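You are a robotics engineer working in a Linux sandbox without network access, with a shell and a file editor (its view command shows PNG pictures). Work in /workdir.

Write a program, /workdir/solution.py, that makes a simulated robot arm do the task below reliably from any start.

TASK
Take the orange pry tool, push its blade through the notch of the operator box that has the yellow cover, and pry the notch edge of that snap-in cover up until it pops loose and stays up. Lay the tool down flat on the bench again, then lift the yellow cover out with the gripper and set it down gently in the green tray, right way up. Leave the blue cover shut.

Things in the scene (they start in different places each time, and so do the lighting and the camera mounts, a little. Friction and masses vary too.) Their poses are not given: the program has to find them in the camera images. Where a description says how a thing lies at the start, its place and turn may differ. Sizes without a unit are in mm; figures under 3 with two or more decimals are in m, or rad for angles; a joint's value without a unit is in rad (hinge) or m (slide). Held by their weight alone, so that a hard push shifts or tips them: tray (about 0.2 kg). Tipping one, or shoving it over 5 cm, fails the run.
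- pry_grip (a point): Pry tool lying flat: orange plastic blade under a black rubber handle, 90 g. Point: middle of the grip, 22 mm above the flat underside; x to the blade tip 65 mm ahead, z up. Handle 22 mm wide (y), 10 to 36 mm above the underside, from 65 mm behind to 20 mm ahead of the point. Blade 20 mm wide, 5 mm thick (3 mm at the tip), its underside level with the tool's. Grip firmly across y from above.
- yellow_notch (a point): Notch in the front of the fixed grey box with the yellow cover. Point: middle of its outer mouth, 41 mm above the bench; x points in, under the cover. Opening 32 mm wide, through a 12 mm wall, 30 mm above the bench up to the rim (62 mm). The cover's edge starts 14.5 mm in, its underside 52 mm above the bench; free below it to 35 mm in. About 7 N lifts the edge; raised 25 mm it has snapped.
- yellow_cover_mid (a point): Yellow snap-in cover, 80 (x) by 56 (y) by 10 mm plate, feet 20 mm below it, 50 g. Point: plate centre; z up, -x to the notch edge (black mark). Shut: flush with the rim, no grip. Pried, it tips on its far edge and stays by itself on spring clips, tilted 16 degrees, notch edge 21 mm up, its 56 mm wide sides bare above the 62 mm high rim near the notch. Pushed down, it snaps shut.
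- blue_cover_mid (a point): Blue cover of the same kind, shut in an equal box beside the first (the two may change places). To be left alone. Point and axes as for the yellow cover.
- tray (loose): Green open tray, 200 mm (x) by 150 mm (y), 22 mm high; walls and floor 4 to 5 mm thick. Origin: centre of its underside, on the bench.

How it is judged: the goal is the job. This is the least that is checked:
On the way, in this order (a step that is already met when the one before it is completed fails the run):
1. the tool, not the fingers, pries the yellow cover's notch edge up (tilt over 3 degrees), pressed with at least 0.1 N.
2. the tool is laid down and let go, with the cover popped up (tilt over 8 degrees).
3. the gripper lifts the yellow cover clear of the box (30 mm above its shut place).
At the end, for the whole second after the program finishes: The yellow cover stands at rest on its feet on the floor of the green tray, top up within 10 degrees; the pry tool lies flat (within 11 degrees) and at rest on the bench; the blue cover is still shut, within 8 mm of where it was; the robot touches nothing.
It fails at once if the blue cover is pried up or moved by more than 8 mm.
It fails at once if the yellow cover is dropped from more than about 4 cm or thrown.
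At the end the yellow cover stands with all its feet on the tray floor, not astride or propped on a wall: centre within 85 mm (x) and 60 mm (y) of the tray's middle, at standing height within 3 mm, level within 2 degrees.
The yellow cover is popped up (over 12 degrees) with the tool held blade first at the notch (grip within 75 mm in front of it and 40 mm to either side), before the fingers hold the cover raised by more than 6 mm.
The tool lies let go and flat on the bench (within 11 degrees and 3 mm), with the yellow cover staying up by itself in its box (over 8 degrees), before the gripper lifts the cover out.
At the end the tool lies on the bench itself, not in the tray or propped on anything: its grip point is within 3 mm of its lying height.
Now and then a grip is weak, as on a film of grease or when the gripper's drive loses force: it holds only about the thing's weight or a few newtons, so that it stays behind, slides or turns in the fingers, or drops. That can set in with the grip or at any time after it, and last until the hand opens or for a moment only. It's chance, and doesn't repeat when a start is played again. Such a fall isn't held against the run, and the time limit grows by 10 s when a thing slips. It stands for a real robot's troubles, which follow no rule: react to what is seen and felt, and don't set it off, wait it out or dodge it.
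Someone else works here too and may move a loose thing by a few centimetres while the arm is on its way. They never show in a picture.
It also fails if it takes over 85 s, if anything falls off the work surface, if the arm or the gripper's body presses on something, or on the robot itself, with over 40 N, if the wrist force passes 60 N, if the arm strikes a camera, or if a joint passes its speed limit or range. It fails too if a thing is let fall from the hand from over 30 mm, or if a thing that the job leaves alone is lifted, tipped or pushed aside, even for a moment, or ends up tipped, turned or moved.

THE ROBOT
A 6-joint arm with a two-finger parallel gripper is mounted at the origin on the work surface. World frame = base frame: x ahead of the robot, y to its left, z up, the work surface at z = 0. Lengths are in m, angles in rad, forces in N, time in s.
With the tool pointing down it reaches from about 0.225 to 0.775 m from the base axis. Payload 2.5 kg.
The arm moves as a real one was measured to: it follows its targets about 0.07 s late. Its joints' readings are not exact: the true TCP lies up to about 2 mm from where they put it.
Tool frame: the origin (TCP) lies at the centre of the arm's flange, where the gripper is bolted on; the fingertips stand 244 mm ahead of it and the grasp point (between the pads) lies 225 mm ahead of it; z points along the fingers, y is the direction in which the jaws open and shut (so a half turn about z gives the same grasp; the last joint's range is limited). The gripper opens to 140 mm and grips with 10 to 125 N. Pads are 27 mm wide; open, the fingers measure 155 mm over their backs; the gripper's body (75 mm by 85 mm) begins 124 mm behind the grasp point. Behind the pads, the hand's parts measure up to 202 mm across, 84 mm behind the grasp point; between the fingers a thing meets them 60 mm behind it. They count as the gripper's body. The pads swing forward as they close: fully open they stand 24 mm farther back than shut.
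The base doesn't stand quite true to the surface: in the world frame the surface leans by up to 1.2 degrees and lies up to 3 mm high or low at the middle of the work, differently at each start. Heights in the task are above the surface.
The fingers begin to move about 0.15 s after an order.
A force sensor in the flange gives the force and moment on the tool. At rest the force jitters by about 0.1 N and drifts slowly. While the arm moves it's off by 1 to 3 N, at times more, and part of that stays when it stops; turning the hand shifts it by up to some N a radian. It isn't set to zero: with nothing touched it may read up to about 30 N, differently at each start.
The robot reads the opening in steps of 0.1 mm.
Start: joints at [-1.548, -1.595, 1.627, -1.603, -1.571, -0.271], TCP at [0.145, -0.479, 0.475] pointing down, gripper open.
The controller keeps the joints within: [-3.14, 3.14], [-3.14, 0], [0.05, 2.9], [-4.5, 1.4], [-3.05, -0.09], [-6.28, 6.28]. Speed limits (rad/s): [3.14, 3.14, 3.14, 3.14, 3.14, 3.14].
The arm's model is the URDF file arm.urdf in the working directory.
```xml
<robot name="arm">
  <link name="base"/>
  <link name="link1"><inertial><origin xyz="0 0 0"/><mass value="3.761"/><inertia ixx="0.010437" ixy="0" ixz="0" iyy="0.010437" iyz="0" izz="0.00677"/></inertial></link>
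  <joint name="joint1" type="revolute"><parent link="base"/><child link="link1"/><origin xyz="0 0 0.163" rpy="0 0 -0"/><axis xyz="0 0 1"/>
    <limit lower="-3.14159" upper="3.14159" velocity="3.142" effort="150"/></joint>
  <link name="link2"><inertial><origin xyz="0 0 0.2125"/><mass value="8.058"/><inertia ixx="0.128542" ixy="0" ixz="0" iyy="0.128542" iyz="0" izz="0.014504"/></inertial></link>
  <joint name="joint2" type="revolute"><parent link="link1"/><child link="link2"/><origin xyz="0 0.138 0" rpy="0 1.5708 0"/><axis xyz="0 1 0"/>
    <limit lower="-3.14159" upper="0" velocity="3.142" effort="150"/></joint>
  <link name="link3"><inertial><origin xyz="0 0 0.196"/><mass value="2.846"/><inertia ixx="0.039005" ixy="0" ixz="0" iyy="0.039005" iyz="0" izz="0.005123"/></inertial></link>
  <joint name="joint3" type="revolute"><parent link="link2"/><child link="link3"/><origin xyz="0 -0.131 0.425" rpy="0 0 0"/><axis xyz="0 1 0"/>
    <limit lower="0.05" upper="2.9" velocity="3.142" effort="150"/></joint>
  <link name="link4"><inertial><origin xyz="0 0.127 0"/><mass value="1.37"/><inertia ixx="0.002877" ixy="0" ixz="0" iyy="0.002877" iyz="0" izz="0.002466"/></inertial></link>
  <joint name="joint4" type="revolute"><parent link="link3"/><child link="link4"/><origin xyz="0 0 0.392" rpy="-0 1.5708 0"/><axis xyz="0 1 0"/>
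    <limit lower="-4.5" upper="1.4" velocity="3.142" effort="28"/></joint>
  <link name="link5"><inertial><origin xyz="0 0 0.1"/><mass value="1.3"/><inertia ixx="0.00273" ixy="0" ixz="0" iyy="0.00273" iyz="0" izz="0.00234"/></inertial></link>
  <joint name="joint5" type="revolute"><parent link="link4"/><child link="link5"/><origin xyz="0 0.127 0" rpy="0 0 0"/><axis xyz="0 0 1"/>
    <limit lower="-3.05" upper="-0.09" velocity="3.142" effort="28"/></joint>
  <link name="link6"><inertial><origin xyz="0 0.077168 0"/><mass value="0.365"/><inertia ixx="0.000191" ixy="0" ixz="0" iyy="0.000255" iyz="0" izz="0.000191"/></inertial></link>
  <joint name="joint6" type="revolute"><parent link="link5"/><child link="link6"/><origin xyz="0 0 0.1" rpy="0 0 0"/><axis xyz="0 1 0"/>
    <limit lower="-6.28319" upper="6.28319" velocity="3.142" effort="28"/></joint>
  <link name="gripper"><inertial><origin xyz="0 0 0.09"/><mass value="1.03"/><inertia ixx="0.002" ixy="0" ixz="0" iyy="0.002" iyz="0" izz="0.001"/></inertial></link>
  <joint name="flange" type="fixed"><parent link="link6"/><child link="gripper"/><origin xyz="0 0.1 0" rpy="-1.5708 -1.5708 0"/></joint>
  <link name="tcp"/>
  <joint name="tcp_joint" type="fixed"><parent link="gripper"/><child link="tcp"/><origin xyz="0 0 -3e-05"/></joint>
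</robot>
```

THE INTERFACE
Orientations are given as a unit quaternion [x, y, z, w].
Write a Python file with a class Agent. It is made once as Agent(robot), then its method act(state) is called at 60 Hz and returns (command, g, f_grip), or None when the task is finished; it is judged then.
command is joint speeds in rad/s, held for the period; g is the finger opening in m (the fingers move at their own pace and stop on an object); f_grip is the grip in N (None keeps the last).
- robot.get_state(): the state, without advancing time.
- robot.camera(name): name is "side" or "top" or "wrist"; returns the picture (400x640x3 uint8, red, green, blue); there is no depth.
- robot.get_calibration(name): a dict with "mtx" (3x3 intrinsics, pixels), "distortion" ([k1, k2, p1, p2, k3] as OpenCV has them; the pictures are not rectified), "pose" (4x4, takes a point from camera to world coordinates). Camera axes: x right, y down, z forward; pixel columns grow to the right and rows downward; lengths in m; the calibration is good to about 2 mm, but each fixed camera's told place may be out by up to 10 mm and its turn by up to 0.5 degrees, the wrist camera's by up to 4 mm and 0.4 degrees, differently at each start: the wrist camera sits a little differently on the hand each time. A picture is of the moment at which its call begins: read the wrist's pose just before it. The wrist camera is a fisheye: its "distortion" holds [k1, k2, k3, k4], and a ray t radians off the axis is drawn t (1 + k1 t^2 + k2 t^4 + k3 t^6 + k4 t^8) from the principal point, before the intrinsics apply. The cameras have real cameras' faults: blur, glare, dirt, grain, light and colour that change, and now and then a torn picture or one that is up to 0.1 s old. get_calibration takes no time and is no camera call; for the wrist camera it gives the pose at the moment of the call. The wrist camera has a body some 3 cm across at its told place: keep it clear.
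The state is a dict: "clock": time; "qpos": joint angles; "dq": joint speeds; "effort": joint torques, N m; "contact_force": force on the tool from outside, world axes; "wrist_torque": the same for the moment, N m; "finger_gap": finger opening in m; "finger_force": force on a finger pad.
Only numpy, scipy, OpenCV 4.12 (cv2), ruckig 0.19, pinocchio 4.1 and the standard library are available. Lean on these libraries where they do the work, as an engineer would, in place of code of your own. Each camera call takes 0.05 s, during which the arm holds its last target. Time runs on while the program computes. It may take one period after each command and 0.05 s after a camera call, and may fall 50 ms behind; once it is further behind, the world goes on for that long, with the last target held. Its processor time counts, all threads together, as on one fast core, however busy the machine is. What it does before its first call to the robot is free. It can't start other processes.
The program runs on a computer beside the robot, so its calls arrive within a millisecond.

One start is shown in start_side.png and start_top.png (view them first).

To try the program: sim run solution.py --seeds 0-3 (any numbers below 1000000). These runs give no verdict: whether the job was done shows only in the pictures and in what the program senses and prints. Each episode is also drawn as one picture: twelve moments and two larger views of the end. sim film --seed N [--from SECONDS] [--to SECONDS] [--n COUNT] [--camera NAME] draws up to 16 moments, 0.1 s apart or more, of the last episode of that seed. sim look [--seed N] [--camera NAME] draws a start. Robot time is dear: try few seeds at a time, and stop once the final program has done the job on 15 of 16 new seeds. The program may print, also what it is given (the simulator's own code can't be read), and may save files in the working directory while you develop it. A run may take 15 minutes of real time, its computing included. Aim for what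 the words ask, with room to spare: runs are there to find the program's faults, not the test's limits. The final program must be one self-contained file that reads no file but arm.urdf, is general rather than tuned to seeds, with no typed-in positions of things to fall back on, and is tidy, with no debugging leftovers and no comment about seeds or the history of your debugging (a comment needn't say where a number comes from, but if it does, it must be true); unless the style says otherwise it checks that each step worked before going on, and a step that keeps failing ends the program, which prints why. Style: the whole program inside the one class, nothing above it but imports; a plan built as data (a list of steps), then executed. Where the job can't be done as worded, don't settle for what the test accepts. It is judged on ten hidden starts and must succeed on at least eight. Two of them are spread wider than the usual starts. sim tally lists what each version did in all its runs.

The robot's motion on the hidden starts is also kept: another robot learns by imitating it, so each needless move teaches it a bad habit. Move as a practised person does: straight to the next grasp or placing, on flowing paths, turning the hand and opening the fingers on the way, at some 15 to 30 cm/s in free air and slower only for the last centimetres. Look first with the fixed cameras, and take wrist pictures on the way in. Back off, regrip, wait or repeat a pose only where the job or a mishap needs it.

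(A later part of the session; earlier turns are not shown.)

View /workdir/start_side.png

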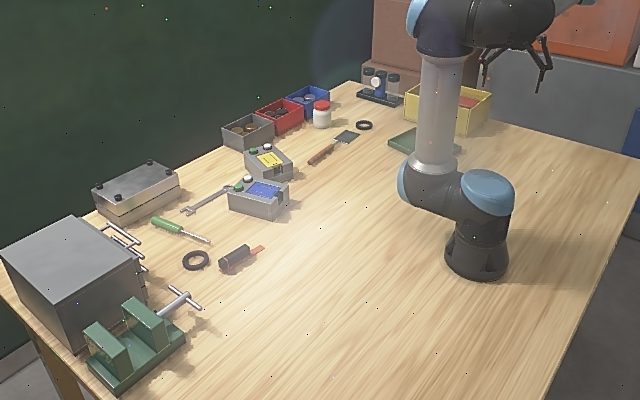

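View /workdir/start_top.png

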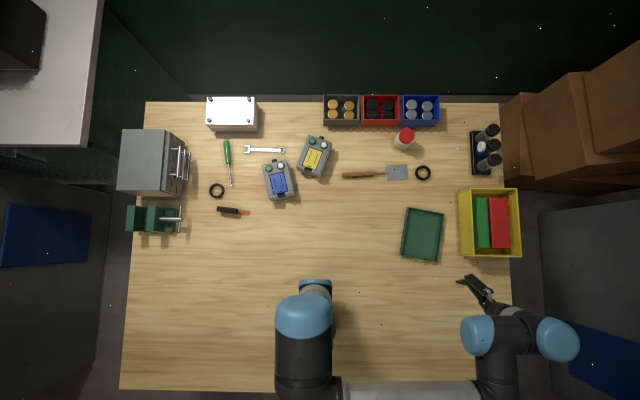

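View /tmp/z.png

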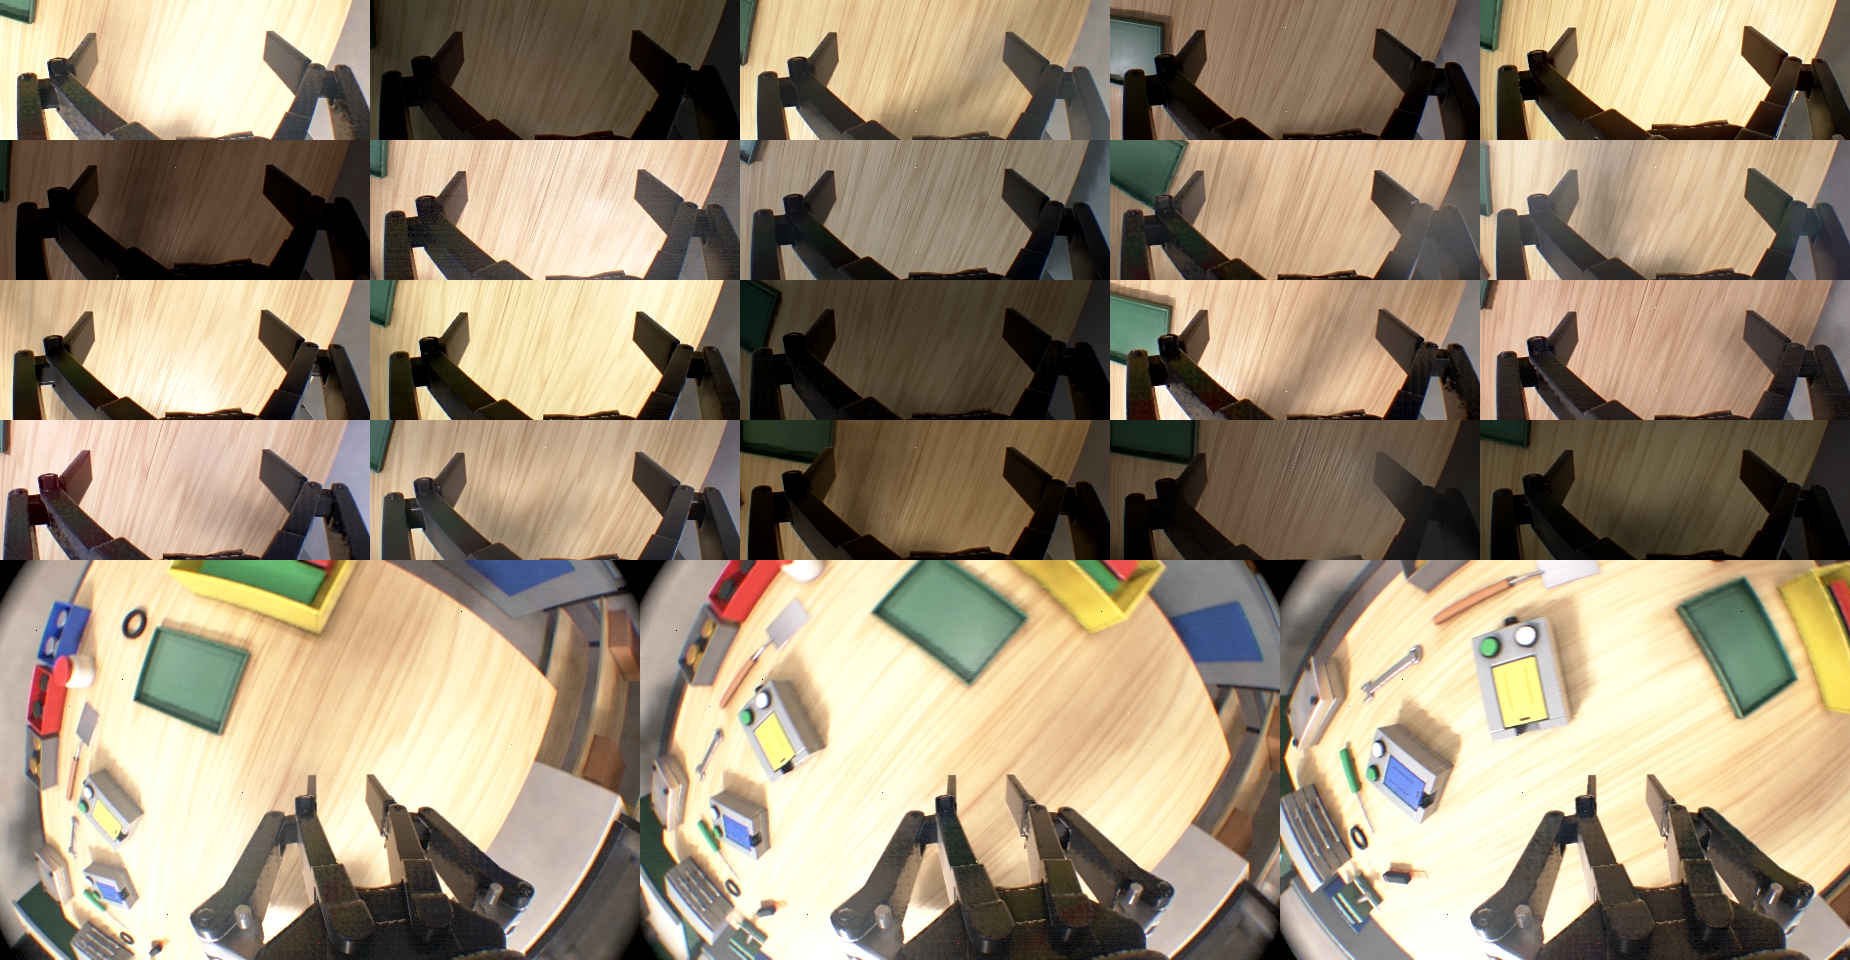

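```bash
cd /workdir; cat > dev/vis.py <<'E'
from types import SimpleNamespace
import cv2, numpy as np, pinocchio as pin
from scipy.spatial.transform import Rotation
class V:
    WOOD, GREY, DARK = (205, 180, 135), (135, 138, 140), (35, 35, 38)
    ORANGE, YELLOW, BLUE, GREEN = (215, 115, 65), (220, 200, 75), (70, 90, 185), (60, 105, 80)
    OPPONENT = np.float32([[.17, .17, .17], [1.4, -1.4, 0], [.4, .4, -.8]])
    def __init__(self):
        cv2.setNumThreads(1)
        self.models = self._build_models()

    def _model(self, parts, plane, reach, ground=None):
        box = np.array([p[:6] for p in parts], float).reshape(-1, 3, 2) / 1000
        colours = np.float32([p[6] for p in parts] + [ground or self.WOOD]) @ self.OPPONENT.T
        rows = []
        for k, part in enumerate(parts):
            if not part[7]:
                continue
            for along, a, b in ((0, 1, 2), (1, 2, 0), (2, 0, 1)):
                lo, hi = box[k, along]
                n = int((hi - lo) * 1000 / part[7])
                for i, j in np.ndindex(2, 2):
                    for u in (np.arange(n) + .5) / max(n, 1):
                        point, na, nb = np.zeros((3, 3))
                        point[[along, a, b]] = lo + u * (hi - lo), box[k, a, i], box[k, b, j]
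                        na[a], nb[b] = 2 * i - 1, 2 * j - 1
                        rows.append((point, np.eye(3)[along], na, nb, np.full(3, k)))
        point, tangent, na, nb, owner = np.array(rows).transpose(1, 0, 2)
        return SimpleNamespace(box=box, colours=colours, point=point, tangent=tangent, na=na, nb=nb,
                               owner=owner[:, 0].astype(int), plane=plane, reach=reach)

    def _build_models(self):
        def plate(colour, x, z):
            return [(x - 40, x + 40, -28, 28, z - 5, z + 5, colour, 4),
                    (x - 20, x + 30, 13.3, 14.7, z + 5, z + 5.1, self.DARK, 0),
                    (x - 20, x + 30, -14.7, -13.3, z + 5, z + 5.1, self.DARK, 0),
                    (x - 36.5, x - 33.5, -8, 8, z + 5, z + 5.1, self.DARK, 4)]
        body = [(0, 140, -50, 50, 0, 61.8, self.GREY, 5),
                (0, 12, -16, 16, 61.8, 61.9, (70, 70, 72), 0),
                (12, 97, -30, 30, 61.8, 61.9, self.DARK, 0),
                (110, 130, 15, 35, 61.8, 74, (70, 150, 90), 0),
                (110, 130, -35, -15, 61.8, 74, (230, 230, 230), 0)]
        tool = [(-65, 41, -10, 10, -22, -17, self.ORANGE, 3), (41, 65, -10, 10, -22, -19, self.ORANGE, 2),
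                (-65, 20, -11, 11, -12, 14, self.DARK, 3)]
        pads = [(-13.5, 13.5, 70, 77.5, 185, 220, self.DARK, 1.5), (-13.5, 13.5, -77.5, -70, 185, 220, self.DARK, 1.5)]
        return dict(tool=self._model(tool, 0, .08),
                    yellow=self._model(body + plate(self.YELLOW, 54.5, 57), .062, .1),
                    blue=self._model(body + plate(self.BLUE, 54.5, 57), .062, .1),
                    cover=self._model(plate(self.YELLOW, 0, 0), .005, .06, self.GREY),
                    tray=self._model([(-100, 100, -75, 75, 0, 22, self.GREEN, 8)], .02, .145),
                    pads=self._model(pads, 0, 0))

    @staticmethod
    def _pose(x=0., y=0., z=0., yaw=0., pitch=0., roll=0.):
        return pin.SE3(pin.rpy.rpyToMatrix(roll, pitch, yaw), np.array([x, y, z], float)).homogeneous
    @staticmethod
    def _coords(pose):
        return np.r_[pose[:3, 3], pin.rpy.matrixToRpy(pose[:3, :3])[::-1]]
    @staticmethod
    def _apply(pose, points):
        return points @ pose[:3, :3].T + pose[:3, 3]

    def _view(self, image, cal, fisheye):
        image = cv2.GaussianBlur(np.float32(image), (0, 0), .7)
        return SimpleNamespace(image=cv2.transform(image, self.OPPONENT), mtx=np.array(cal['mtx']), fisheye=fisheye,
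                               dist=np.array(cal['distortion'], float), pose=np.array(cal['pose']), hidden=None)

    def _project(self, view, pose, points):
        p = self._apply(np.linalg.inv(view.pose) @ pose, points)
        flat = (p[:, :2] / np.maximum(p[:, 2:], 1e-3))[None]
        if view.fisheye:
            return cv2.fisheye.distortPoints(flat, view.mtx, view.dist)[0]
        rays = np.c_[flat[0].clip(-1.15, 1.15), np.ones(len(p))]
        return cv2.projectPoints(rays, np.zeros(3), np.zeros(3), view.mtx, view.dist)[0][:, 0]

    @staticmethod
    def _hit(model, eye, points):
        rays = (points - eye).T + 1e-9
        near, far = np.full((len(model.box), len(points)), -np.inf), np.inf
        for axis in range(3):
            a, b = (model.box[:, axis].T - eye[axis])[..., None] / rays[axis]
            near, far = np.maximum(near, np.minimum(a, b)), np.minimum(far, np.maximum(a, b))
        near[near > far] = np.inf
        return np.where(np.isfinite(near.min(0)), near.argmin(0), -1)

    def _rectify(self, view, frame, half, cell):
        """Picture of the frame's xy plane; columns run along x, rows along y."""
        n = int(half / cell / 4 + 1)
        ticks = (np.arange(2 * n + 2) - n - .5) * 4 * cell
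        grid = np.stack([*np.meshgrid(ticks, ticks), np.zeros((len(ticks),) * 2)], -1)
        pixels = np.float32(self._project(view, frame, grid.reshape(-1, 3))).reshape(len(ticks), -1, 2)
        pixels = cv2.resize(pixels, None, fx=4, fy=4)[4:-4, 4:-4]
        patch = cv2.remap(view.image, pixels, None, cv2.INTER_LINEAR, borderMode=cv2.BORDER_REPLICATE)
        if view.hidden is not None:
            hidden = cv2.remap(view.hidden, pixels, None, cv2.INTER_NEAREST, borderValue=1) > 0
            if not hidden.all():
                patch[hidden] = np.median(patch[~hidden][::7], axis=0)
        return patch

    def _search(self, view, model, pose, radius, turns, cell, count=1, overhead=False):
        middle = model.box[0].mean(1) * (1, 1, 0) + (0, 0, model.plane)
        frame = self._pose(*self._apply(pose, middle), np.arctan2(pose[1, 0], pose[0, 0]))
        to_model = np.linalg.inv(pose) @ frame
        n = int(model.reach / cell)
        ticks = (np.arange(4 * n) - 2 * n + .5) * cell / 2
        grid = np.stack([*np.meshgrid(ticks, ticks), np.zeros((4 * n, 4 * n))], -1).reshape(-1, 3)
        eye = self._apply(frame, np.array([0, 0, 9.])) if overhead else view.pose[:3, 3]
        label = self._hit(model, self._apply(np.linalg.inv(pose), eye), self._apply(to_model, grid)).reshape(4 * n, -1)
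        drawn = cv2.GaussianBlur(cv2.resize(model.colours[label], (2 * n, 2 * n), interpolation=cv2.INTER_AREA), (0, 0), .6)
        patch = self._rectify(view, frame, radius + model.reach, cell)
        scores = []
        for turn in turns:
            spin = cv2.getRotationMatrix2D((n - .5, n - .5), -np.degrees(turn), 1)
            template = cv2.warpAffine(drawn, spin, (2 * n, 2 * n), borderMode=cv2.BORDER_REPLICATE)
            scores.append(cv2.matchTemplate(patch, template, cv2.TM_CCOEFF_NORMED))
        scores = np.nan_to_num(scores)
        best, found = scores.max(0), []
        for _ in range(count):
            row, col = np.unravel_index(best.argmax(), best.shape)
            move = self._pose(*(np.array([col, row]) - (len(best) - 1) / 2) * cell, 0, turns[scores[:, row, col].argmax()])
            found.append((float(best[row, col]), frame @ move @ np.linalg.inv(frame) @ pose))
            cv2.circle(best, (int(col), int(row)), int(.04 / cell), -1, -1)
        return found

    def _outline(self, view, model, pose):
        eye = self._apply(np.linalg.inv(pose), view.pose[:3, 3])
        ray = model.point - eye
        keep = (ray * model.na).sum(1) * (ray * model.nb).sum(1) < 0
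        point, tangent, ray, owner = model.point[keep], model.tangent[keep], ray[keep], model.owner[keep]
        out = np.cross(ray, tangent)
        out *= (np.sign((out * (model.na + model.nb)[keep]).sum(1)) / np.linalg.norm(out, axis=1))[:, None]
        inner, outer = self._hit(model, eye, point - 3e-4 * out), self._hit(model, eye, point + 3e-4 * out)
        contrast = model.colours[outer] - model.colours[inner]
        pixel = self._project(view, pose, point)
        along = self._project(view, pose, point + 1e-3 * tangent) - pixel
        along /= np.linalg.norm(along, axis=1)[:, None] + 1e-9
        normal = along[:, ::-1] * (1, -1)
        normal *= np.sign((normal * (self._project(view, pose, point + 1e-3 * out) - pixel)).sum(1))[:, None]
        keep = (inner == owner) & contrast.any(1) & (np.abs(pixel - (320, 200)) < (314, 194)).all(1)
        if view.hidden is not None:
            keep[keep] = view.hidden[tuple(pixel[keep].astype(int).T[::-1])] == 0
        return point[keep], pixel[keep], normal[keep], contrast[keep]

    def _edge_offsets(self, view, pixel, normal, contrast, span):
        steps = np.arange(-span - .5, span + .6, .5)
        profile = 0
        for side in (-1, 0, 1):
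            at = (pixel + side * normal[:, ::-1] * (1, -1))[:, None] + steps[:, None] * normal[:, None]
            profile = profile + cv2.remap(view.image, np.float32(at), None, cv2.INTER_LINEAR)
        profile = np.einsum('nsc,nc->ns', profile, contrast)
        slope = profile[:, 2:] - profile[:, :-2]
        peak = slope.argmax(1).clip(1, slope.shape[1] - 2)
        a, b, c = (slope[np.arange(len(peak)), peak + k] for k in (-1, 0, 1))
        return steps[peak + 1] + .5 * ((a - c) / np.minimum(2 * (a - 2 * b + c), -1e-6)).clip(-1, 1)

    def _fit(self, view, model, pose, slack, spans=(6, 4, 3)):
        slack, delta, start = np.array(slack, float), np.zeros(6), pose
        for span in spans:
            point, pixel, normal, contrast = self._outline(view, model, pose)
            if len(point) < 12:
                return 0., pose
            offset = self._edge_offsets(view, pixel, normal, contrast, span)
            jac = np.stack([((self._project(view, start @ self._pose(*(delta + d)), point) - pixel) * normal).sum(1) / 1e-4
                            for d in 1e-4 * np.eye(6)], 1)
            step = np.zeros(6)
            for scale in np.geomspace(span, .6, 6):
                weighted = jac.T / (1 + ((offset - jac @ step) / scale) ** 2) ** 2
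                step = np.linalg.solve(weighted @ jac + np.diag(slack ** -2), weighted @ offset - delta / slack ** 2)
            delta += step
            pose = start @ self._pose(*delta)
        self.dbg=(point,pixel,normal,offset,offset-jac@step)
        return float(np.mean(np.abs(offset - jac @ step) < .9)), pose
E
cat > dev/t_top.py <<'E'
import sys;sys.path.insert(0,'dev')
from vis import *
import pickle,glob,time
np.set_printoptions(precision=3,suppress=True,linewidth=200)
v=V();cal=pickle.load(open(sorted(glob.glob('data/p0*'))[0],'rb'))['top_c']
I=[]
for s in range(120):
    im=cv2.imread(f'data/look/top_{s}.png');view=v._view(im[:,:,::-1],cal,False);t=time.time();txt=''
    o=im.copy();g=np.percentile(o[110:290,170:480],80); o=np.clip(o*(200/g),0,255).astype(np.uint8)
    for name,z,cell,turns in (('tool',.022,.006,24),('yellow',0,.008,24),('blue',0,.008,24),('tray',0,.012,24)):
        m=v.models[name]
        c=v._search(view,m,v._pose(.3,0,z),.6,np.arange(turns)*2*np.pi/turns,cell,4,True)
        r=[]
        for sc,p in c:
            if not .2<np.hypot(*p[:2,3])<.8: continue
            sc2,p=v._search(view,m,p,.012,np.arange(-3,4)*.06,.003)[0]
            su,p=v._fit(view,m,p,[.01,.01,1e-4,.1,1e-4,1e-4],(2,2))
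            r.append((sc2,su,sc,p))
        r.sort(key=lambda x:-x[0])
        txt+=f' | {name} '+' '.join('%.2f/%.2f/%.2f'%x[:3] for x in r[:2])
        p=r[0][3]
        a,b=v._project(view,p,np.array([[0,0,m.plane],[.08,0,m.plane]])).astype(int)
        cv2.arrowedLine(o,tuple(a),tuple(b),dict(tool=(0,255,255),yellow=(0,0,255),blue=(255,255,255),tray=(255,0,255))[name],1,cv2.LINE_AA,tipLength=.3)
    print(s,'%.2f'%(time.time()-t),txt)
    o=o[110:290,170:480].copy();cv2.putText(o,str(s),(140,170),0,.6,(0,0,255),2);I.append(o)
for k in range(2):cv2.imwrite(f'/tmp/z{k}.png',np.vstack([np.hstack(I[k*60+i*6:k*60+i*6+6]) for i in range(10)]))
E
python3 dev/t_top.py
```

```text
0 0.77  | tool 0.79/0.93/0.76 0.63/0.53/0.62 | yellow 0.84/0.73/0.81 0.56/0.54/0.42 | blue 0.82/0.70/0.80 0.69/0.50/0.61 | tray 0.96/1.00/0.96 0.92/1.00/0.73
1 0.76  | tool 0.86/0.85/0.83 0.55/0.45/0.53 | yellow 0.82/0.91/0.79 0.53/0.57/0.43 | blue 0.92/0.91/0.91 0.78/0.78/0.75 | tray 0.93/0.80/0.91 0.90/0.76/0.70
2 0.74  | tool 0.81/0.79/0.81 0.65/0.56/0.52 | yellow 0.77/0.89/0.68 0.33/0.33/0.45 | blue 0.90/0.69/0.90 0.70/0.34/0.69 | tray 0.90/0.46/0.90 0.86/0.48/0.70
3 0.63  | tool 0.77/0.74/0.68 0.56/0.55/0.52 | yellow 0.78/0.61/0.71 0.55/0.54/0.45 | blue 0.90/0.72/0.89 0.79/0.82/0.57 | tray 0.92/0.98/0.91 0.90/0.98/0.69
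4 0.61  | tool 0.91/0.82/0.89 0.64/0.68/0.52 | yellow 0.86/0.85/0.82 0.56/0.76/0.49 | blue 0.92/0.56/0.91 0.79/0.66/0.62 | tray 0.88/0.71/0.88 0.85/0.77/0.73
5 0.58  | tool 0.84/0.77/0.81 0.61/0.59/0.51 | yellow 0.76/0.76/0.69 0.38/0.42/0.41 | blue 0.88/0.88/0.87 0.70/0.80/0.66 | tray 0.94/0.84/0.93 0.90/0.79/0.72
6 0.57  | tool 0.82/0.79/0.79 0.56/0.62/0.50 | yellow 0.83/0.81/0.85 0.55/0.64/0.44 | blue 0.91/0.79/0.91 0.80/0.88/0.56 | tray 0.96/1.00/0.94 0.93/0.99/0.74
7 0.58  | tool 0.80/0.71/0.77 0.52/0.43/0.53 | yellow 0.85/0.80/0.81 0.61/0.60/0.52 | blue 0.92/0.69/0.91 0.79/0.66/0.78 | tray 0.95/1.00/0.95 0.93/1.00/0.76
8 0.62  | tool 0.75/0.65/0.76 0.54/0.52/0.53 | yellow 0.80/0.79/0.76 0.54/0.69/0.44 | blue 0.93/0.64/0.91 0.82/0.73/0.57 | tray 0.93/0.67/0.92 0.90/0.70/0.75
9 0.65  | tool 0.77/0.95/0.66 0.58/0.48/0.53 | yellow 0.82/0.92/0.79 0.36/0.32/0.42 | blue 0.92/0.75/0.91 0.76/0.76/0.69 | tray 0.94/0.70/0.93 0.89/0.72/0.63
10 0.59  | tool 0.85/0.88/0.84 | yellow 0.84/0.85/0.85 0.55/0.62/0.44 | blue 0.91/0.81/0.90 0.83/0.89/0.59 | tray 0.94/0.60/0.94 0.90/0.63/0.72
11 0.65  | tool 0.72/0.88/0.56 0.53/0.47/0.52 | yellow 0.80/0.72/0.75 0.60/0.78/0.45 | blue 0.89/0.74/0.89 0.80/0.80/0.56 | tray 0.91/0.81/0.91 0.87/0.77/0.65
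12 0.64  | tool 0.92/0.71/0.89 0.70/0.53/0.54 | yellow 0.84/0.73/0.80 0.37/0.56/0.43 | blue 0.90/0.78/0.90 0.76/0.64/0.72 | tray 0.93/0.94/0.93 0.89/0.96/0.70
13 0.62  | tool 0.82/0.78/0.73 0.69/0.54/0.59 | yellow 0.78/0.64/0.74 0.36/0.38/0.43 | blue 0.90/0.85/0.90 0.75/0.60/0.72 | tray 0.97/0.93/0.95 0.94/0.90/0.75
14 0.60  | tool 0.84/0.88/0.84 0.63/0.60/0.54 | yellow 0.77/0.61/0.71 0.61/0.52/0.55 | blue 0.91/0.57/0.88 0.78/0.58/0.77 | tray 0.90/0.89/0.89 0.87/0.92/0.73
15 0.58  | tool 0.74/0.73/0.71 0.50/0.62/0.51 | yellow 0.84/0.68/0.77 0.62/0.62/0.54 | blue 0.89/0.73/0.88 0.79/0.82/0.57 | tray 0.79/0.96/0.78 0.78/0.97/0.59
16 0.63  | tool 0.89/0.71/0.74 0.52/0.54/0.52 | yellow 0.82/0.83/0.75 0.35/0.50/0.43 | blue 0.91/0.91/0.90 0.77/0.87/0.75 | tray 0.94/0.92/0.93 0.91/0.94/0.64
17 0.62  | tool 0.89/0.83/0.80 0.66/0.69/0.61 | yellow 0.83/0.80/0.81 0.55/0.69/0.44 | blue 0.91/0.71/0.89 0.76/0.76/0.73 | tray 0.90/1.00/0.89 0.87/1.00/0.75
18 0.60  | tool 0.87/0.66/0.88 0.68/0.47/0.57 | yellow 0.87/0.88/0.84 0.55/0.59/0.45 | blue 0.94/0.70/0.93 0.85/0.82/0.60 | tray 0.95/0.88/0.92 0.92/0.93/0.74
19 0.57  | tool 0.81/0.76/0.79 0.51/0.67/0.53 | yellow 0.82/0.81/0.79 0.30/0.55/0.42 | blue 0.90/0.70/0.90 0.76/0.76/0.73 | tray 0.87/0.89/0.87 0.78/0.94/0.66
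20 0.56  | tool 0.83/0.83/0.85 0.59/0.70/0.46 | yellow 0.86/0.74/0.80 0.32/0.41/0.41 | blue 0.91/0.72/0.90 0.77/0.82/0.76 | tray 0.87/0.70/0.87 0.84/0.54/0.66
21 0.62  | tool 0.86/1.00/0.84 0.65/0.74/0.50 | yellow 0.64/0.71/0.57 0.52/0.59/0.48 | blue 0.87/0.45/0.85 0.75/0.37/0.73 | tray 0.93/0.68/0.93 0.90/0.53/0.72
22 0.59  | tool 0.82/1.00/0.86 0.68/0.77/0.59 | yellow 0.76/0.76/0.71 0.59/0.74/0.46 | blue 0.89/0.60/0.88 0.74/0.52/0.76 | tray 0.91/1.00/0.90 0.85/1.00/0.64
23 0.60  | tool 0.81/0.87/0.72 0.52/0.38/0.50 | yellow 0.83/0.80/0.78 0.58/0.62/0.48 | blue 0.84/0.69/0.83 0.77/0.70/0.74 | tray 0.92/0.58/0.92 0.88/0.61/0.69
24 0.66  | tool 0.73/0.70/0.68 0.62/0.61/0.51 | yellow 0.78/0.64/0.74 0.39/0.47/0.42 | blue 0.88/0.80/0.87 0.72/0.76/0.71 | tray 0.94/0.77/0.95 0.89/0.83/0.70
25 0.64  | tool 0.84/0.88/0.83 0.55/0.68/0.49 | yellow 0.74/0.69/0.71 0.51/0.49/0.42 | blue 0.89/0.61/0.88 0.77/0.59/0.74 | tray 0.95/0.76/0.96 0.92/0.66/0.72
26 0.62  | tool 0.89/0.80/0.87 0.63/0.62/0.57 | yellow 0.65/0.65/0.65 0.34/0.44/0.44 | blue 0.93/0.60/0.93 0.79/0.69/0.76 | tray 0.86/0.57/0.84 0.82/0.62/0.64
27 0.66  | tool 0.87/0.77/0.84 0.68/0.62/0.59 | yellow 0.81/0.69/0.73 0.59/0.40/0.44 | blue 0.94/0.78/0.92 0.83/0.64/0.80 | tray 0.93/0.79/0.93 0.91/0.68/0.72
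28 0.61  | tool 0.87/0.64/0.81 0.72/0.59/0.52 | yellow 0.63/0.57/0.58 0.34/0.46/0.45 | blue 0.92/0.60/0.91 0.81/0.35/0.79 | tray 0.95/0.92/0.95 0.93/0.97/0.75
29 0.56  | tool 0.81/0.90/0.76 0.64/0.28/0.58 | yellow 0.80/0.71/0.74 0.58/0.66/0.44 | blue 0.85/0.71/0.81 0.71/0.57/0.72 | tray 0.96/1.00/0.95 0.92/1.00/0.71
30 0.60  | tool 0.87/0.84/0.89 0.70/0.61/0.53 | yellow 0.80/0.87/0.73 0.30/0.41/0.45 | blue 0.92/0.62/0.91 0.80/0.49/0.75 | tray 0.88/0.86/0.89 0.83/0.83/0.68
31 0.61  | tool 0.87/0.67/0.88 0.64/0.44/0.53 | yellow 0.84/0.71/0.82 0.60/0.61/0.52 | blue 0.92/0.79/0.91 0.79/0.82/0.78 | tray 0.92/0.50/0.92 0.86/0.50/0.70
32 0.59  | tool 0.79/0.77/0.80 0.64/0.53/0.53 | yellow 0.75/0.65/0.70 0.36/0.48/0.40 | blue 0.88/0.77/0.84 0.71/0.77/0.72 | tray 0.95/1.00/0.96 0.91/1.00/0.73
33 0.57  | tool 0.90/0.96/0.84 0.71/0.68/0.62 | yellow 0.85/0.63/0.83 0.34/0.36/0.45 | blue 0.92/0.82/0.90 0.75/0.64/0.75 | tray 0.92/1.00/0.91 0.89/1.00/0.71
34 0.60  | tool 0.88/0.75/0.84 0.71/0.62/0.64 | yellow 0.80/0.81/0.77 0.60/0.56/0.48 | blue 0.90/0.77/0.89 0.78/0.60/0.74 | tray 0.93/0.53/0.92 0.83/0.69/0.69
35 0.57  | tool 0.86/0.94/0.79 0.54/0.40/0.59 | yellow 0.82/0.82/0.75 0.58/0.65/0.46 | blue 0.93/0.73/0.93 0.82/0.83/0.60 | tray 0.92/1.00/0.90 0.88/1.00/0.71
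36 0.58  | tool 0.87/0.99/0.86 0.69/0.76/0.57 | yellow 0.76/0.63/0.69 0.59/0.54/0.50 | blue 0.91/0.63/0.89 0.81/0.60/0.79 | tray 0.93/0.78/0.94 0.89/0.89/0.71
37 0.58  | tool 0.67/0.44/0.60 0.59/0.58/0.47 | yellow 0.78/0.79/0.74 0.47/0.54/0.42 | blue 0.91/0.81/0.87 0.79/0.85/0.53 | tray 0.94/1.00/0.90 0.88/1.00/0.72
38 0.67  | tool 0.82/0.94/0.84 0.56/0.75/0.50 | yellow 0.74/0.74/0.71 0.52/0.55/0.45 | blue 0.87/0.66/0.87 0.75/0.57/0.73 | tray 0.92/0.96/0.92 0.88/0.69/0.74
39 0.57  | tool 0.79/0.98/0.78 0.60/0.85/0.47 | yellow 0.67/0.66/0.65 0.38/0.28/0.42 | blue 0.82/0.70/0.83 0.70/0.47/0.67 | tray 0.74/0.74/0.72 0.73/0.73/0.57
40 0.63  | tool 0.81/0.85/0.77 0.60/0.48/0.58 | yellow 0.81/0.87/0.75 0.52/0.80/0.41 | blue 0.92/0.84/0.91 0.78/0.84/0.73 | tray 0.96/0.98/0.96 0.93/0.92/0.73
41 0.59  | tool 0.85/0.90/0.84 0.64/0.63/0.56 | yellow 0.83/0.56/0.78 0.66/0.58/0.62 | blue 0.92/0.70/0.89 0.83/0.72/0.81 | tray 0.93/1.00/0.93 0.90/1.00/0.72
42 0.63  | tool 0.88/0.80/0.75 0.71/0.67/0.54 | yellow 0.74/0.74/0.68 0.51/0.61/0.46 | blue 0.87/0.72/0.87 0.77/0.59/0.75 | tray 0.94/0.98/0.95 0.90/0.74/0.74
43 0.66  | tool 0.88/0.77/0.88 0.64/0.58/0.55 | yellow 0.85/0.74/0.83 0.56/0.59/0.47 | blue 0.93/0.62/0.90 0.83/0.70/0.59 | tray 0.94/1.00/0.93 0.89/1.00/0.70
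44 0.59  | tool 0.85/0.75/0.83 0.64/0.54/0.56 | yellow 0.76/0.86/0.72 0.37/0.48/0.50 | blue 0.89/0.80/0.88 0.78/0.63/0.75 | tray 0.93/0.96/0.90 0.91/0.96/0.73
45 0.64  | tool 0.88/0.90/0.86 0.62/0.58/0.60 | yellow 0.80/0.91/0.79 0.33/0.40/0.46 | blue 0.89/0.80/0.89 0.74/0.73/0.73 | tray 0.94/1.00/0.93 0.88/1.00/0.70
46 0.62  | tool 0.91/0.78/0.85 0.67/0.76/0.58 | yellow 0.83/0.88/0.82 0.57/0.80/0.44 | blue 0.92/0.74/0.93 0.81/0.83/0.60 | tray 0.94/0.82/0.94 0.91/0.98/0.73
47 0.56  | tool 0.64/0.99/0.54 0.50/0.30/0.42 | yellow 0.81/0.75/0.77 0.40/0.42/0.39 | blue 0.86/0.57/0.84 0.74/0.44/0.75 | tray 0.95/1.00/0.94 0.91/1.00/0.70
48 0.58  | tool 0.80/0.87/0.76 0.61/0.43/0.56 | yellow 0.80/0.74/0.71 0.31/0.45/0.44 | blue 0.86/0.67/0.84 0.75/0.73/0.54 | tray 0.97/1.00/0.97 0.92/0.99/0.72
49 0.59  | tool 0.92/0.74/0.81 0.65/0.73/0.53 | yellow 0.82/0.71/0.79 0.57/0.68/0.49 | blue 0.88/0.71/0.86 0.76/0.59/0.75 | tray 0.97/1.00/0.96 0.92/1.00/0.72
50 0.57  | tool 0.89/0.73/0.79 0.69/0.60/0.52 | yellow 0.78/0.71/0.71 0.52/0.66/0.43 | blue 0.91/0.67/0.88 0.79/0.72/0.55 | tray 0.95/1.00/0.93 0.92/1.00/0.74
51 0.58  | tool 0.85/0.76/0.85 0.70/0.58/0.63 | yellow 0.79/0.65/0.73 0.39/0.36/0.41 | blue 0.83/0.82/0.84 0.72/0.80/0.65 | tray 0.90/0.87/0.85 0.88/0.84/0.65
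52 0.61  | tool 0.75/0.73/0.71 0.65/0.54/0.51 | yellow 0.71/0.77/0.71 0.39/0.42/0.43 | blue 0.91/0.78/0.91 0.75/0.73/0.73 | tray 0.89/0.69/0.89 0.87/0.69/0.65
53 0.55  | tool 0.89/0.67/0.83 0.72/0.50/0.55 | yellow 0.73/0.67/0.65 0.32/0.35/0.43 | blue 0.85/0.62/0.85 0.74/0.48/0.72 | tray 0.87/0.81/0.87 0.82/0.84/0.64
54 0.59  | tool 0.83/0.80/0.78 0.44/0.60/0.49 | yellow 0.83/0.80/0.79 0.52/0.66/0.46 | blue 0.91/0.73/0.90 0.80/0.79/0.59 | tray 0.90/0.56/0.88 0.87/0.80/0.71
55 0.60  | tool 0.91/0.71/0.81 0.68/0.56/0.53 | yellow 0.83/0.61/0.80 0.33/0.38/0.45 | blue 0.93/0.84/0.91 0.82/0.94/0.58 | tray 0.92/0.62/0.90 0.91/0.57/0.72
56 0.59  | tool 0.65/0.64/0.63 0.52/0.40/0.53 | yellow 0.81/0.80/0.79 0.43/0.44/0.43 | blue 0.90/0.56/0.90 0.74/0.44/0.76 | tray 0.93/0.80/0.93 0.90/0.94/0.74
57 0.61  | tool 0.83/0.93/0.75 0.55/0.46/0.53 | yellow 0.83/0.78/0.77 0.54/0.51/0.43 | blue 0.92/0.87/0.89 0.76/0.83/0.70 | tray 0.94/0.97/0.95 0.91/0.97/0.67
58 0.65  | tool 0.88/0.70/0.82 0.49/0.44/0.49 | yellow 0.87/0.91/0.82 0.55/0.78/0.49 | blue 0.93/0.73/0.92 0.84/0.84/0.62 | tray 0.94/0.98/0.92 0.90/0.99/0.75
59 0.58  | tool 0.82/0.82/0.76 0.74/0.62/0.51 | yellow 0.72/0.65/0.67 0.51/0.41/0.39 | blue 0.88/0.68/0.87 0.80/0.74/0.56 | tray 0.92/0.99/0.93 0.90/0.99/0.71
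60 0.55  | tool 0.92/0.56/0.82 0.63/0.48/0.62 | yellow 0.79/0.85/0.76 0.32/0.51/0.42 | blue 0.87/0.60/0.87 0.72/0.61/0.68 | tray 0.86/0.91/0.87 0.83/0.91/0.69
61 0.63  | tool 0.83/1.00/0.85 0.52/0.46/0.49 | yellow 0.84/0.79/0.78 0.60/0.71/0.54 | blue 0.88/0.71/0.88 0.75/0.67/0.75 | tray 0.91/0.90/0.88 0.88/0.81/0.64
62 0.62  | tool 0.85/0.94/0.85 0.61/0.79/0.57 | yellow 0.84/0.78/0.82 0.58/0.80/0.48 | blue 0.92/0.85/0.93 0.80/0.88/0.56 | tray 0.96/0.52/0.96 0.92/0.57/0.72
63 0.63  | tool 0.86/0.88/0.85 0.59/0.65/0.58 | yellow 0.78/0.76/0.72 0.59/0.47/0.46 | blue 0.89/0.55/0.87 0.76/0.55/0.70 | tray 0.96/1.00/0.97 0.92/1.00/0.72
64 0.55  | tool 0.73/0.95/0.69 0.56/0.45/0.51 | yellow 0.82/0.75/0.76 0.33/0.36/0.40 | blue 0.86/0.81/0.86 0.74/0.64/0.69 | tray 0.89/0.99/0.89 0.85/1.00/0.68
65 0.66  | tool 0.89/0.82/0.85 0.64/0.56/0.56 | yellow 0.80/0.59/0.74 0.37/0.34/0.44 | blue 0.90/0.77/0.88 0.75/0.78/0.73 | tray 0.91/0.99/0.90 0.86/0.98/0.66
66 0.61  | tool 0.92/0.84/0.84 0.49/0.52/0.52 | yellow 0.87/0.80/0.81 0.60/0.72/0.46 | blue 0.92/0.69/0.91 0.80/0.75/0.80 | tray 0.94/1.00/0.95 0.87/0.99/0.70
67 0.80  | tool 0.87/0.93/0.80 0.68/0.61/0.57 | yellow 0.85/0.82/0.81 0.36/0.41/0.44 | blue 0.93/0.81/0.93 0.79/0.78/0.78 | tray 0.95/0.98/0.94 0.93/0.99/0.75
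68 0.82  | tool 0.87/0.78/0.76 0.51/0.42/0.51 | yellow 0.81/0.71/0.80 0.52/0.68/0.44 | blue 0.93/0.67/0.91 0.78/0.70/0.76 | tray 0.94/0.96/0.94 0.91/0.96/0.72
69 0.83  | tool 0.90/0.95/0.91 0.73/0.67/0.63 | yellow 0.69/0.72/0.67 0.41/0.43/0.41 | blue 0.91/0.59/0.91 0.78/0.47/0.75 | tray 0.84/0.77/0.83 0.74/0.63/0.59
70 0.79  | tool 0.89/0.73/0.83 0.56/0.60/0.54 | yellow 0.78/0.75/0.72 0.53/0.69/0.41 | blue 0.93/0.91/0.91 0.80/0.85/0.57 | tray 0.81/0.83/0.80 0.63/0.49/0.61
71 0.84  | tool 0.78/0.84/0.71 0.58/0.42/0.51 | yellow 0.83/0.80/0.81 0.34/0.50/0.45 | blue 0.91/0.58/0.88 0.80/0.70/0.56 | tray 0.95/0.99/0.95 0.91/0.98/0.75
72 0.73  | tool 0.78/0.80/0.69 0.53/0.53/0.51 | yellow 0.71/0.75/0.65 0.50/0.59/0.44 | blue 0.87/0.64/0.85 0.76/0.55/0.76 | tray 0.92/1.00/0.93 0.88/1.00/0.70
73 0.59  | tool 0.89/0.91/0.91 0.53/0.25/0.63 | yellow 0.69/0.73/0.65 0.34/0.39/0.40 | blue 0.82/0.74/0.82 0.70/0.57/0.67 | tray 0.89/0.88/0.90 0.86/0.86/0.68
74 0.63  | tool 0.83/0.93/0.82 0.68/0.76/0.56 | yellow 0.76/0.82/0.73 0.53/0.71/0.45 | blue 0.89/0.70/0.88 0.77/0.50/0.75 | tray 0.96/0.99/0.96 0.95/0.99/0.77
75 0.64  | tool 0.89/0.69/0.80 0.69/0.50/0.53 | yellow 0.85/0.60/0.83 0.64/0.55/0.54 | blue 0.91/0.60/0.90 0.80/0.49/0.76 | tray 0.96/0.89/0.96 0.94/0.82/0.77
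76 0.60  | tool 0.78/0.73/0.73 0.63/0.65/0.52 | yellow 0.81/0.71/0.76 0.60/0.52/0.49 | blue 0.91/0.67/0.91 0.83/0.69/0.59 | tray 0.89/0.99/0.89 0.85/0.99/0.74
77 0.58  | tool 0.81/0.79/0.73 0.60/0.38/0.58 | yellow 0.82/0.80/0.78 0.37/0.45/0.41 | blue 0.93/0.83/0.93 0.78/0.75/0.75 | tray 0.97/0.74/0.95 0.93/0.77/0.74
78 0.55  | tool 0.64/0.52/0.60 | yellow 0.76/0.62/0.70 0.37/0.43/0.41 | blue 0.91/0.63/0.89 0.78/0.66/0.78 | tray 0.97/1.00/0.96 0.95/1.00/0.75
79 0.58  | tool 0.85/0.95/0.85 | yellow 0.73/0.57/0.69 0.58/0.52/0.51 | blue 0.91/0.63/0.89 0.79/0.76/0.77 | tray 0.95/1.00/0.94 0.93/1.00/0.70
80 0.61  | tool 0.80/0.69/0.69 0.63/0.45/0.54 | yellow 0.82/0.83/0.79 0.31/0.25/0.39 | blue 0.82/0.55/0.85 0.74/0.43/0.72 | tray 0.94/0.69/0.94 0.93/0.67/0.73
81 0.57  | tool 0.81/0.92/0.79 0.45/0.39/0.52 | yellow 0.86/0.70/0.78 0.57/0.71/0.47 | blue 0.94/0.86/0.93 0.82/0.87/0.58 | tray 0.88/0.98/0.88 0.85/0.98/0.69
82 0.61  | tool 0.81/0.95/0.75 0.53/0.49/0.49 | yellow 0.80/0.65/0.76 0.52/0.70/0.45 | blue 0.87/0.71/0.87 0.77/0.77/0.58 | tray 0.85/0.99/0.86 0.80/1.00/0.62
83 0.68  | tool 0.91/0.75/0.82 0.56/0.40/0.53 | yellow 0.80/0.82/0.79 0.31/0.52/0.43 | blue 0.92/0.80/0.91 0.81/0.36/0.60 | tray 0.95/0.97/0.95 0.90/0.96/0.64
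84 0.69  | tool 0.94/0.73/0.87 0.66/0.49/0.50 | yellow 0.80/0.80/0.78 0.33/0.36/0.46 | blue 0.90/0.73/0.89 0.78/0.66/0.73 | tray 0.88/0.93/0.87 0.85/0.96/0.70
85 0.77  | tool 0.81/0.91/0.79 0.62/0.48/0.61 | yellow 0.74/0.70/0.72 0.52/0.57/0.43 | blue 0.92/0.66/0.90 0.80/0.77/0.57 | tray 0.93/0.52/0.92 0.91/0.52/0.73
86 0.69  | tool 0.66/0.98/0.65 0.60/0.50/0.55 | yellow 0.80/0.87/0.77 0.46/0.69/0.42 | blue 0.90/0.67/0.88 0.72/0.69/0.71 | tray 0.94/0.99/0.93 0.91/0.98/0.72
87 0.72  | tool 0.86/0.70/0.86 0.60/0.36/0.57 | yellow 0.77/0.64/0.72 0.35/0.32/0.41 | blue 0.90/0.80/0.91 0.73/0.72/0.73 | tray 0.92/0.93/0.92 0.87/0.96/0.70
88 0.65  | tool 0.54/0.96/0.49 0.52/0.49/0.52 | yellow 0.83/0.66/0.78 0.59/0.45/0.48 | blue 0.86/0.61/0.84 0.76/0.64/0.76 | tray 0.95/0.98/0.96 0.91/0.98/0.69
89 0.75  | tool 0.73/0.77/0.70 0.62/0.59/0.54 | yellow 0.82/0.74/0.76 0.41/0.31/0.48 | blue 0.90/0.71/0.90 0.75/0.69/0.72 | tray 0.96/1.00/0.94 0.94/1.00/0.75
90 0.71  | tool 0.87/0.83/0.73 0.69/0.80/0.51 | yellow 0.76/0.75/0.74 0.51/0.77/0.43 | blue 0.86/0.75/0.88 0.74/0.81/0.73 | tray 0.91/0.96/0.92 0.89/0.96/0.72
91 0.62  | tool 0.86/0.83/0.83 0.68/0.59/0.53 | yellow 0.82/0.88/0.78 0.39/0.46/0.46 | blue 0.92/0.84/0.91 0.80/0.87/0.54 | tray 0.95/0.99/0.94 0.90/0.98/0.73
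92 0.73  | tool 0.83/0.99/0.79 0.59/0.44/0.52 | yellow 0.85/0.71/0.81 0.63/0.74/0.50 | blue 0.90/0.64/0.89 0.80/0.74/0.58 | tray 0.95/0.99/0.93 0.92/0.99/0.75
93 0.82  | tool 0.83/0.75/0.86 0.69/0.59/0.59 | yellow 0.82/0.73/0.77 0.36/0.44/0.40 | blue 0.91/0.70/0.89 0.80/0.82/0.58 | tray 0.90/0.72/0.91 0.86/0.74/0.74
94 0.60  | tool 0.80/0.96/0.85 0.45/0.56/0.49 | yellow 0.79/0.72/0.77 0.50/0.54/0.43 | blue 0.85/0.63/0.89 0.70/0.73/0.73 | tray 0.92/0.99/0.90 0.90/0.97/0.70
95 0.67  | tool 0.86/0.90/0.84 0.66/0.68/0.64 | yellow 0.82/0.73/0.77 0.55/0.66/0.42 | blue 0.91/0.59/0.89 0.77/0.67/0.75 | tray 0.92/0.99/0.91 0.87/0.99/0.71
96 0.76  | tool 0.77/0.82/0.72 0.68/0.60/0.53 | yellow 0.86/0.72/0.80 0.55/0.69/0.48 | blue 0.91/0.57/0.90 0.76/0.58/0.73 | tray 0.95/0.97/0.95 0.92/0.98/0.73
97 0.77  | tool 0.85/0.90/0.80 0.63/0.62/0.52 | yellow 0.79/0.74/0.73 0.52/0.66/0.49 | blue 0.91/0.71/0.91 0.80/0.80/0.57 | tray 0.92/0.98/0.94 0.87/0.98/0.64
98 0.73  | tool 0.86/0.82/0.74 0.68/0.71/0.55 | yellow 0.78/0.75/0.78 0.33/0.43/0.44 | blue 0.85/0.88/0.85 0.68/0.64/0.63 | tray 0.88/0.79/0.87 0.84/0.70/0.72
99 0.83  | tool 0.86/0.82/0.79 0.65/0.80/0.57 | yellow 0.83/0.91/0.78 0.55/0.72/0.48 | blue 0.93/0.79/0.92 0.78/0.75/0.76 | tray 0.93/0.91/0.93 0.89/0.77/0.71
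100 0.61  | tool 0.88/0.77/0.88 0.68/0.52/0.62 | yellow 0.84/0.84/0.81 0.51/0.52/0.42 | blue 0.90/0.88/0.89 0.76/0.85/0.76 | tray 0.94/0.98/0.91 0.88/0.97/0.71
101 0.56  | tool 0.80/0.77/0.78 0.53/0.52/0.56 | yellow 0.85/0.69/0.77 0.33/0.37/0.44 | blue 0.90/0.78/0.88 0.79/0.70/0.56 | tray 0.94/0.98/0.93 0.88/0.98/0.73
102 0.58  | tool 0.83/0.94/0.80 0.62/0.68/0.51 | yellow 0.77/0.67/0.69 0.36/0.47/0.47 | blue 0.91/0.64/0.90 0.80/0.78/0.58 | tray 0.91/0.72/0.89 0.84/0.92/0.68
103 0.61  | tool 0.73/0.85/0.70 0.45/0.29/0.54 | yellow 0.70/0.82/0.73 0.45/0.71/0.43 | blue 0.92/0.65/0.91 0.80/0.75/0.58 | tray 0.93/0.98/0.92 0.90/0.98/0.69
104 0.63  | tool 0.86/0.66/0.83 0.54/0.37/0.53 | yellow 0.83/0.68/0.81 0.53/0.70/0.42 | blue 0.92/0.74/0.90 0.85/0.77/0.60 | tray 0.92/0.98/0.91 0.88/0.98/0.72
105 0.60  | tool 0.82/0.77/0.77 0.53/0.58/0.49 | yellow 0.78/0.67/0.74 0.55/0.54/0.49 | blue 0.86/0.64/0.86 0.74/0.58/0.73 | tray 0.95/1.00/0.93 0.90/1.00/0.73
106 0.61  | tool 0.91/0.75/0.87 0.72/0.51/0.63 | yellow 0.77/0.94/0.74 0.49/0.72/0.49 | blue 0.91/0.79/0.91 0.77/0.85/0.73 | tray 0.95/0.88/0.94 0.89/0.98/0.72
107 0.54  | tool 0.89/0.79/0.85 0.63/0.67/0.55 | yellow 0.83/0.71/0.80 0.53/0.73/0.44 | blue 0.93/0.73/0.93 0.83/0.84/0.62 | tray 0.91/0.50/0.90 0.87/0.50/0.70
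108 0.63  | tool 0.88/0.86/0.86 0.69/0.68/0.59 | yellow 0.85/0.64/0.81 0.63/0.51/0.55 | blue 0.92/0.65/0.89 0.82/0.73/0.82 | tray 0.92/0.98/0.92 0.90/0.98/0.69
109 0.72  | tool 0.80/0.72/0.74 0.50/0.49/0.47 | yellow 0.82/0.75/0.76 0.52/0.57/0.41 | blue 0.90/0.78/0.88 0.78/0.88/0.55 | tray 0.90/0.89/0.89 0.88/0.78/0.71
110 0.66  | tool 0.89/0.79/0.85 0.57/0.47/0.56 | yellow 0.85/0.75/0.79 0.36/0.30/0.43 | blue 0.91/0.88/0.91 0.76/0.78/0.71 | tray 0.90/0.99/0.90 0.88/0.99/0.68
111 0.60  | tool 0.86/0.94/0.84 0.71/0.64/0.64 | yellow 0.84/0.87/0.82 0.56/0.82/0.45 | blue 0.89/0.75/0.87 0.77/0.85/0.55 | tray 0.93/0.68/0.72 0.93/0.66/0.91
112 0.66  | tool 0.72/0.98/0.74 0.47/0.51/0.44 | yellow 0.82/0.77/0.79 0.61/0.67/0.55 | blue 0.90/0.72/0.90 0.81/0.82/0.59 | tray 0.94/0.98/0.93 0.90/0.99/0.74
113 0.73  | tool 0.54/0.71/0.52 0.52/0.38/0.51 | yellow 0.70/0.83/0.76 0.35/0.47/0.44 | blue 0.93/0.46/0.92 0.76/0.55/0.74 | tray 0.90/0.90/0.88 0.89/0.80/0.70
114 0.64  | tool 0.89/0.99/0.86 0.74/0.79/0.60 | yellow 0.75/0.71/0.69 0.54/0.59/0.45 | blue 0.88/0.61/0.87 0.74/0.49/0.71 | tray 0.93/1.00/0.94 0.90/1.00/0.70
115 0.61  | tool 0.73/0.96/0.73 0.50/0.72/0.51 | yellow 0.74/0.55/0.68 0.58/0.48/0.50 | blue 0.86/0.65/0.85 0.75/0.66/0.77 | tray 0.87/0.98/0.89 0.83/0.96/0.68
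116 0.58  | tool 0.87/0.76/0.85 0.56/0.39/0.51 | yellow 0.83/0.70/0.77 0.35/0.52/0.46 | blue 0.89/0.59/0.87 0.75/0.62/0.73 | tray 0.93/1.00/0.93 0.89/1.00/0.74
117 0.60  | tool 0.91/0.82/0.86 0.68/0.42/0.55 | yellow 0.74/0.68/0.67 0.51/0.52/0.46 | blue 0.91/0.66/0.89 0.79/0.54/0.77 | tray 0.94/1.00/0.93 0.89/0.99/0.75
118 0.57  | tool 0.80/0.99/0.79 0.60/0.41/0.56 | yellow 0.77/0.73/0.72 0.30/0.35/0.45 | blue 0.90/0.72/0.90 0.74/0.70/0.73 | tray 0.95/1.00/0.94 0.92/1.00/0.72
119 0.57  | tool 0.93/0.79/0.86 0.75/0.62/0.56 | yellow 0.83/0.64/0.81 0.55/0.56/0.46 | blue 0.92/0.64/0.91 0.78/0.63/0.75 | tray 0.95/1.00/0.95 0.93/1.00/0.77
```

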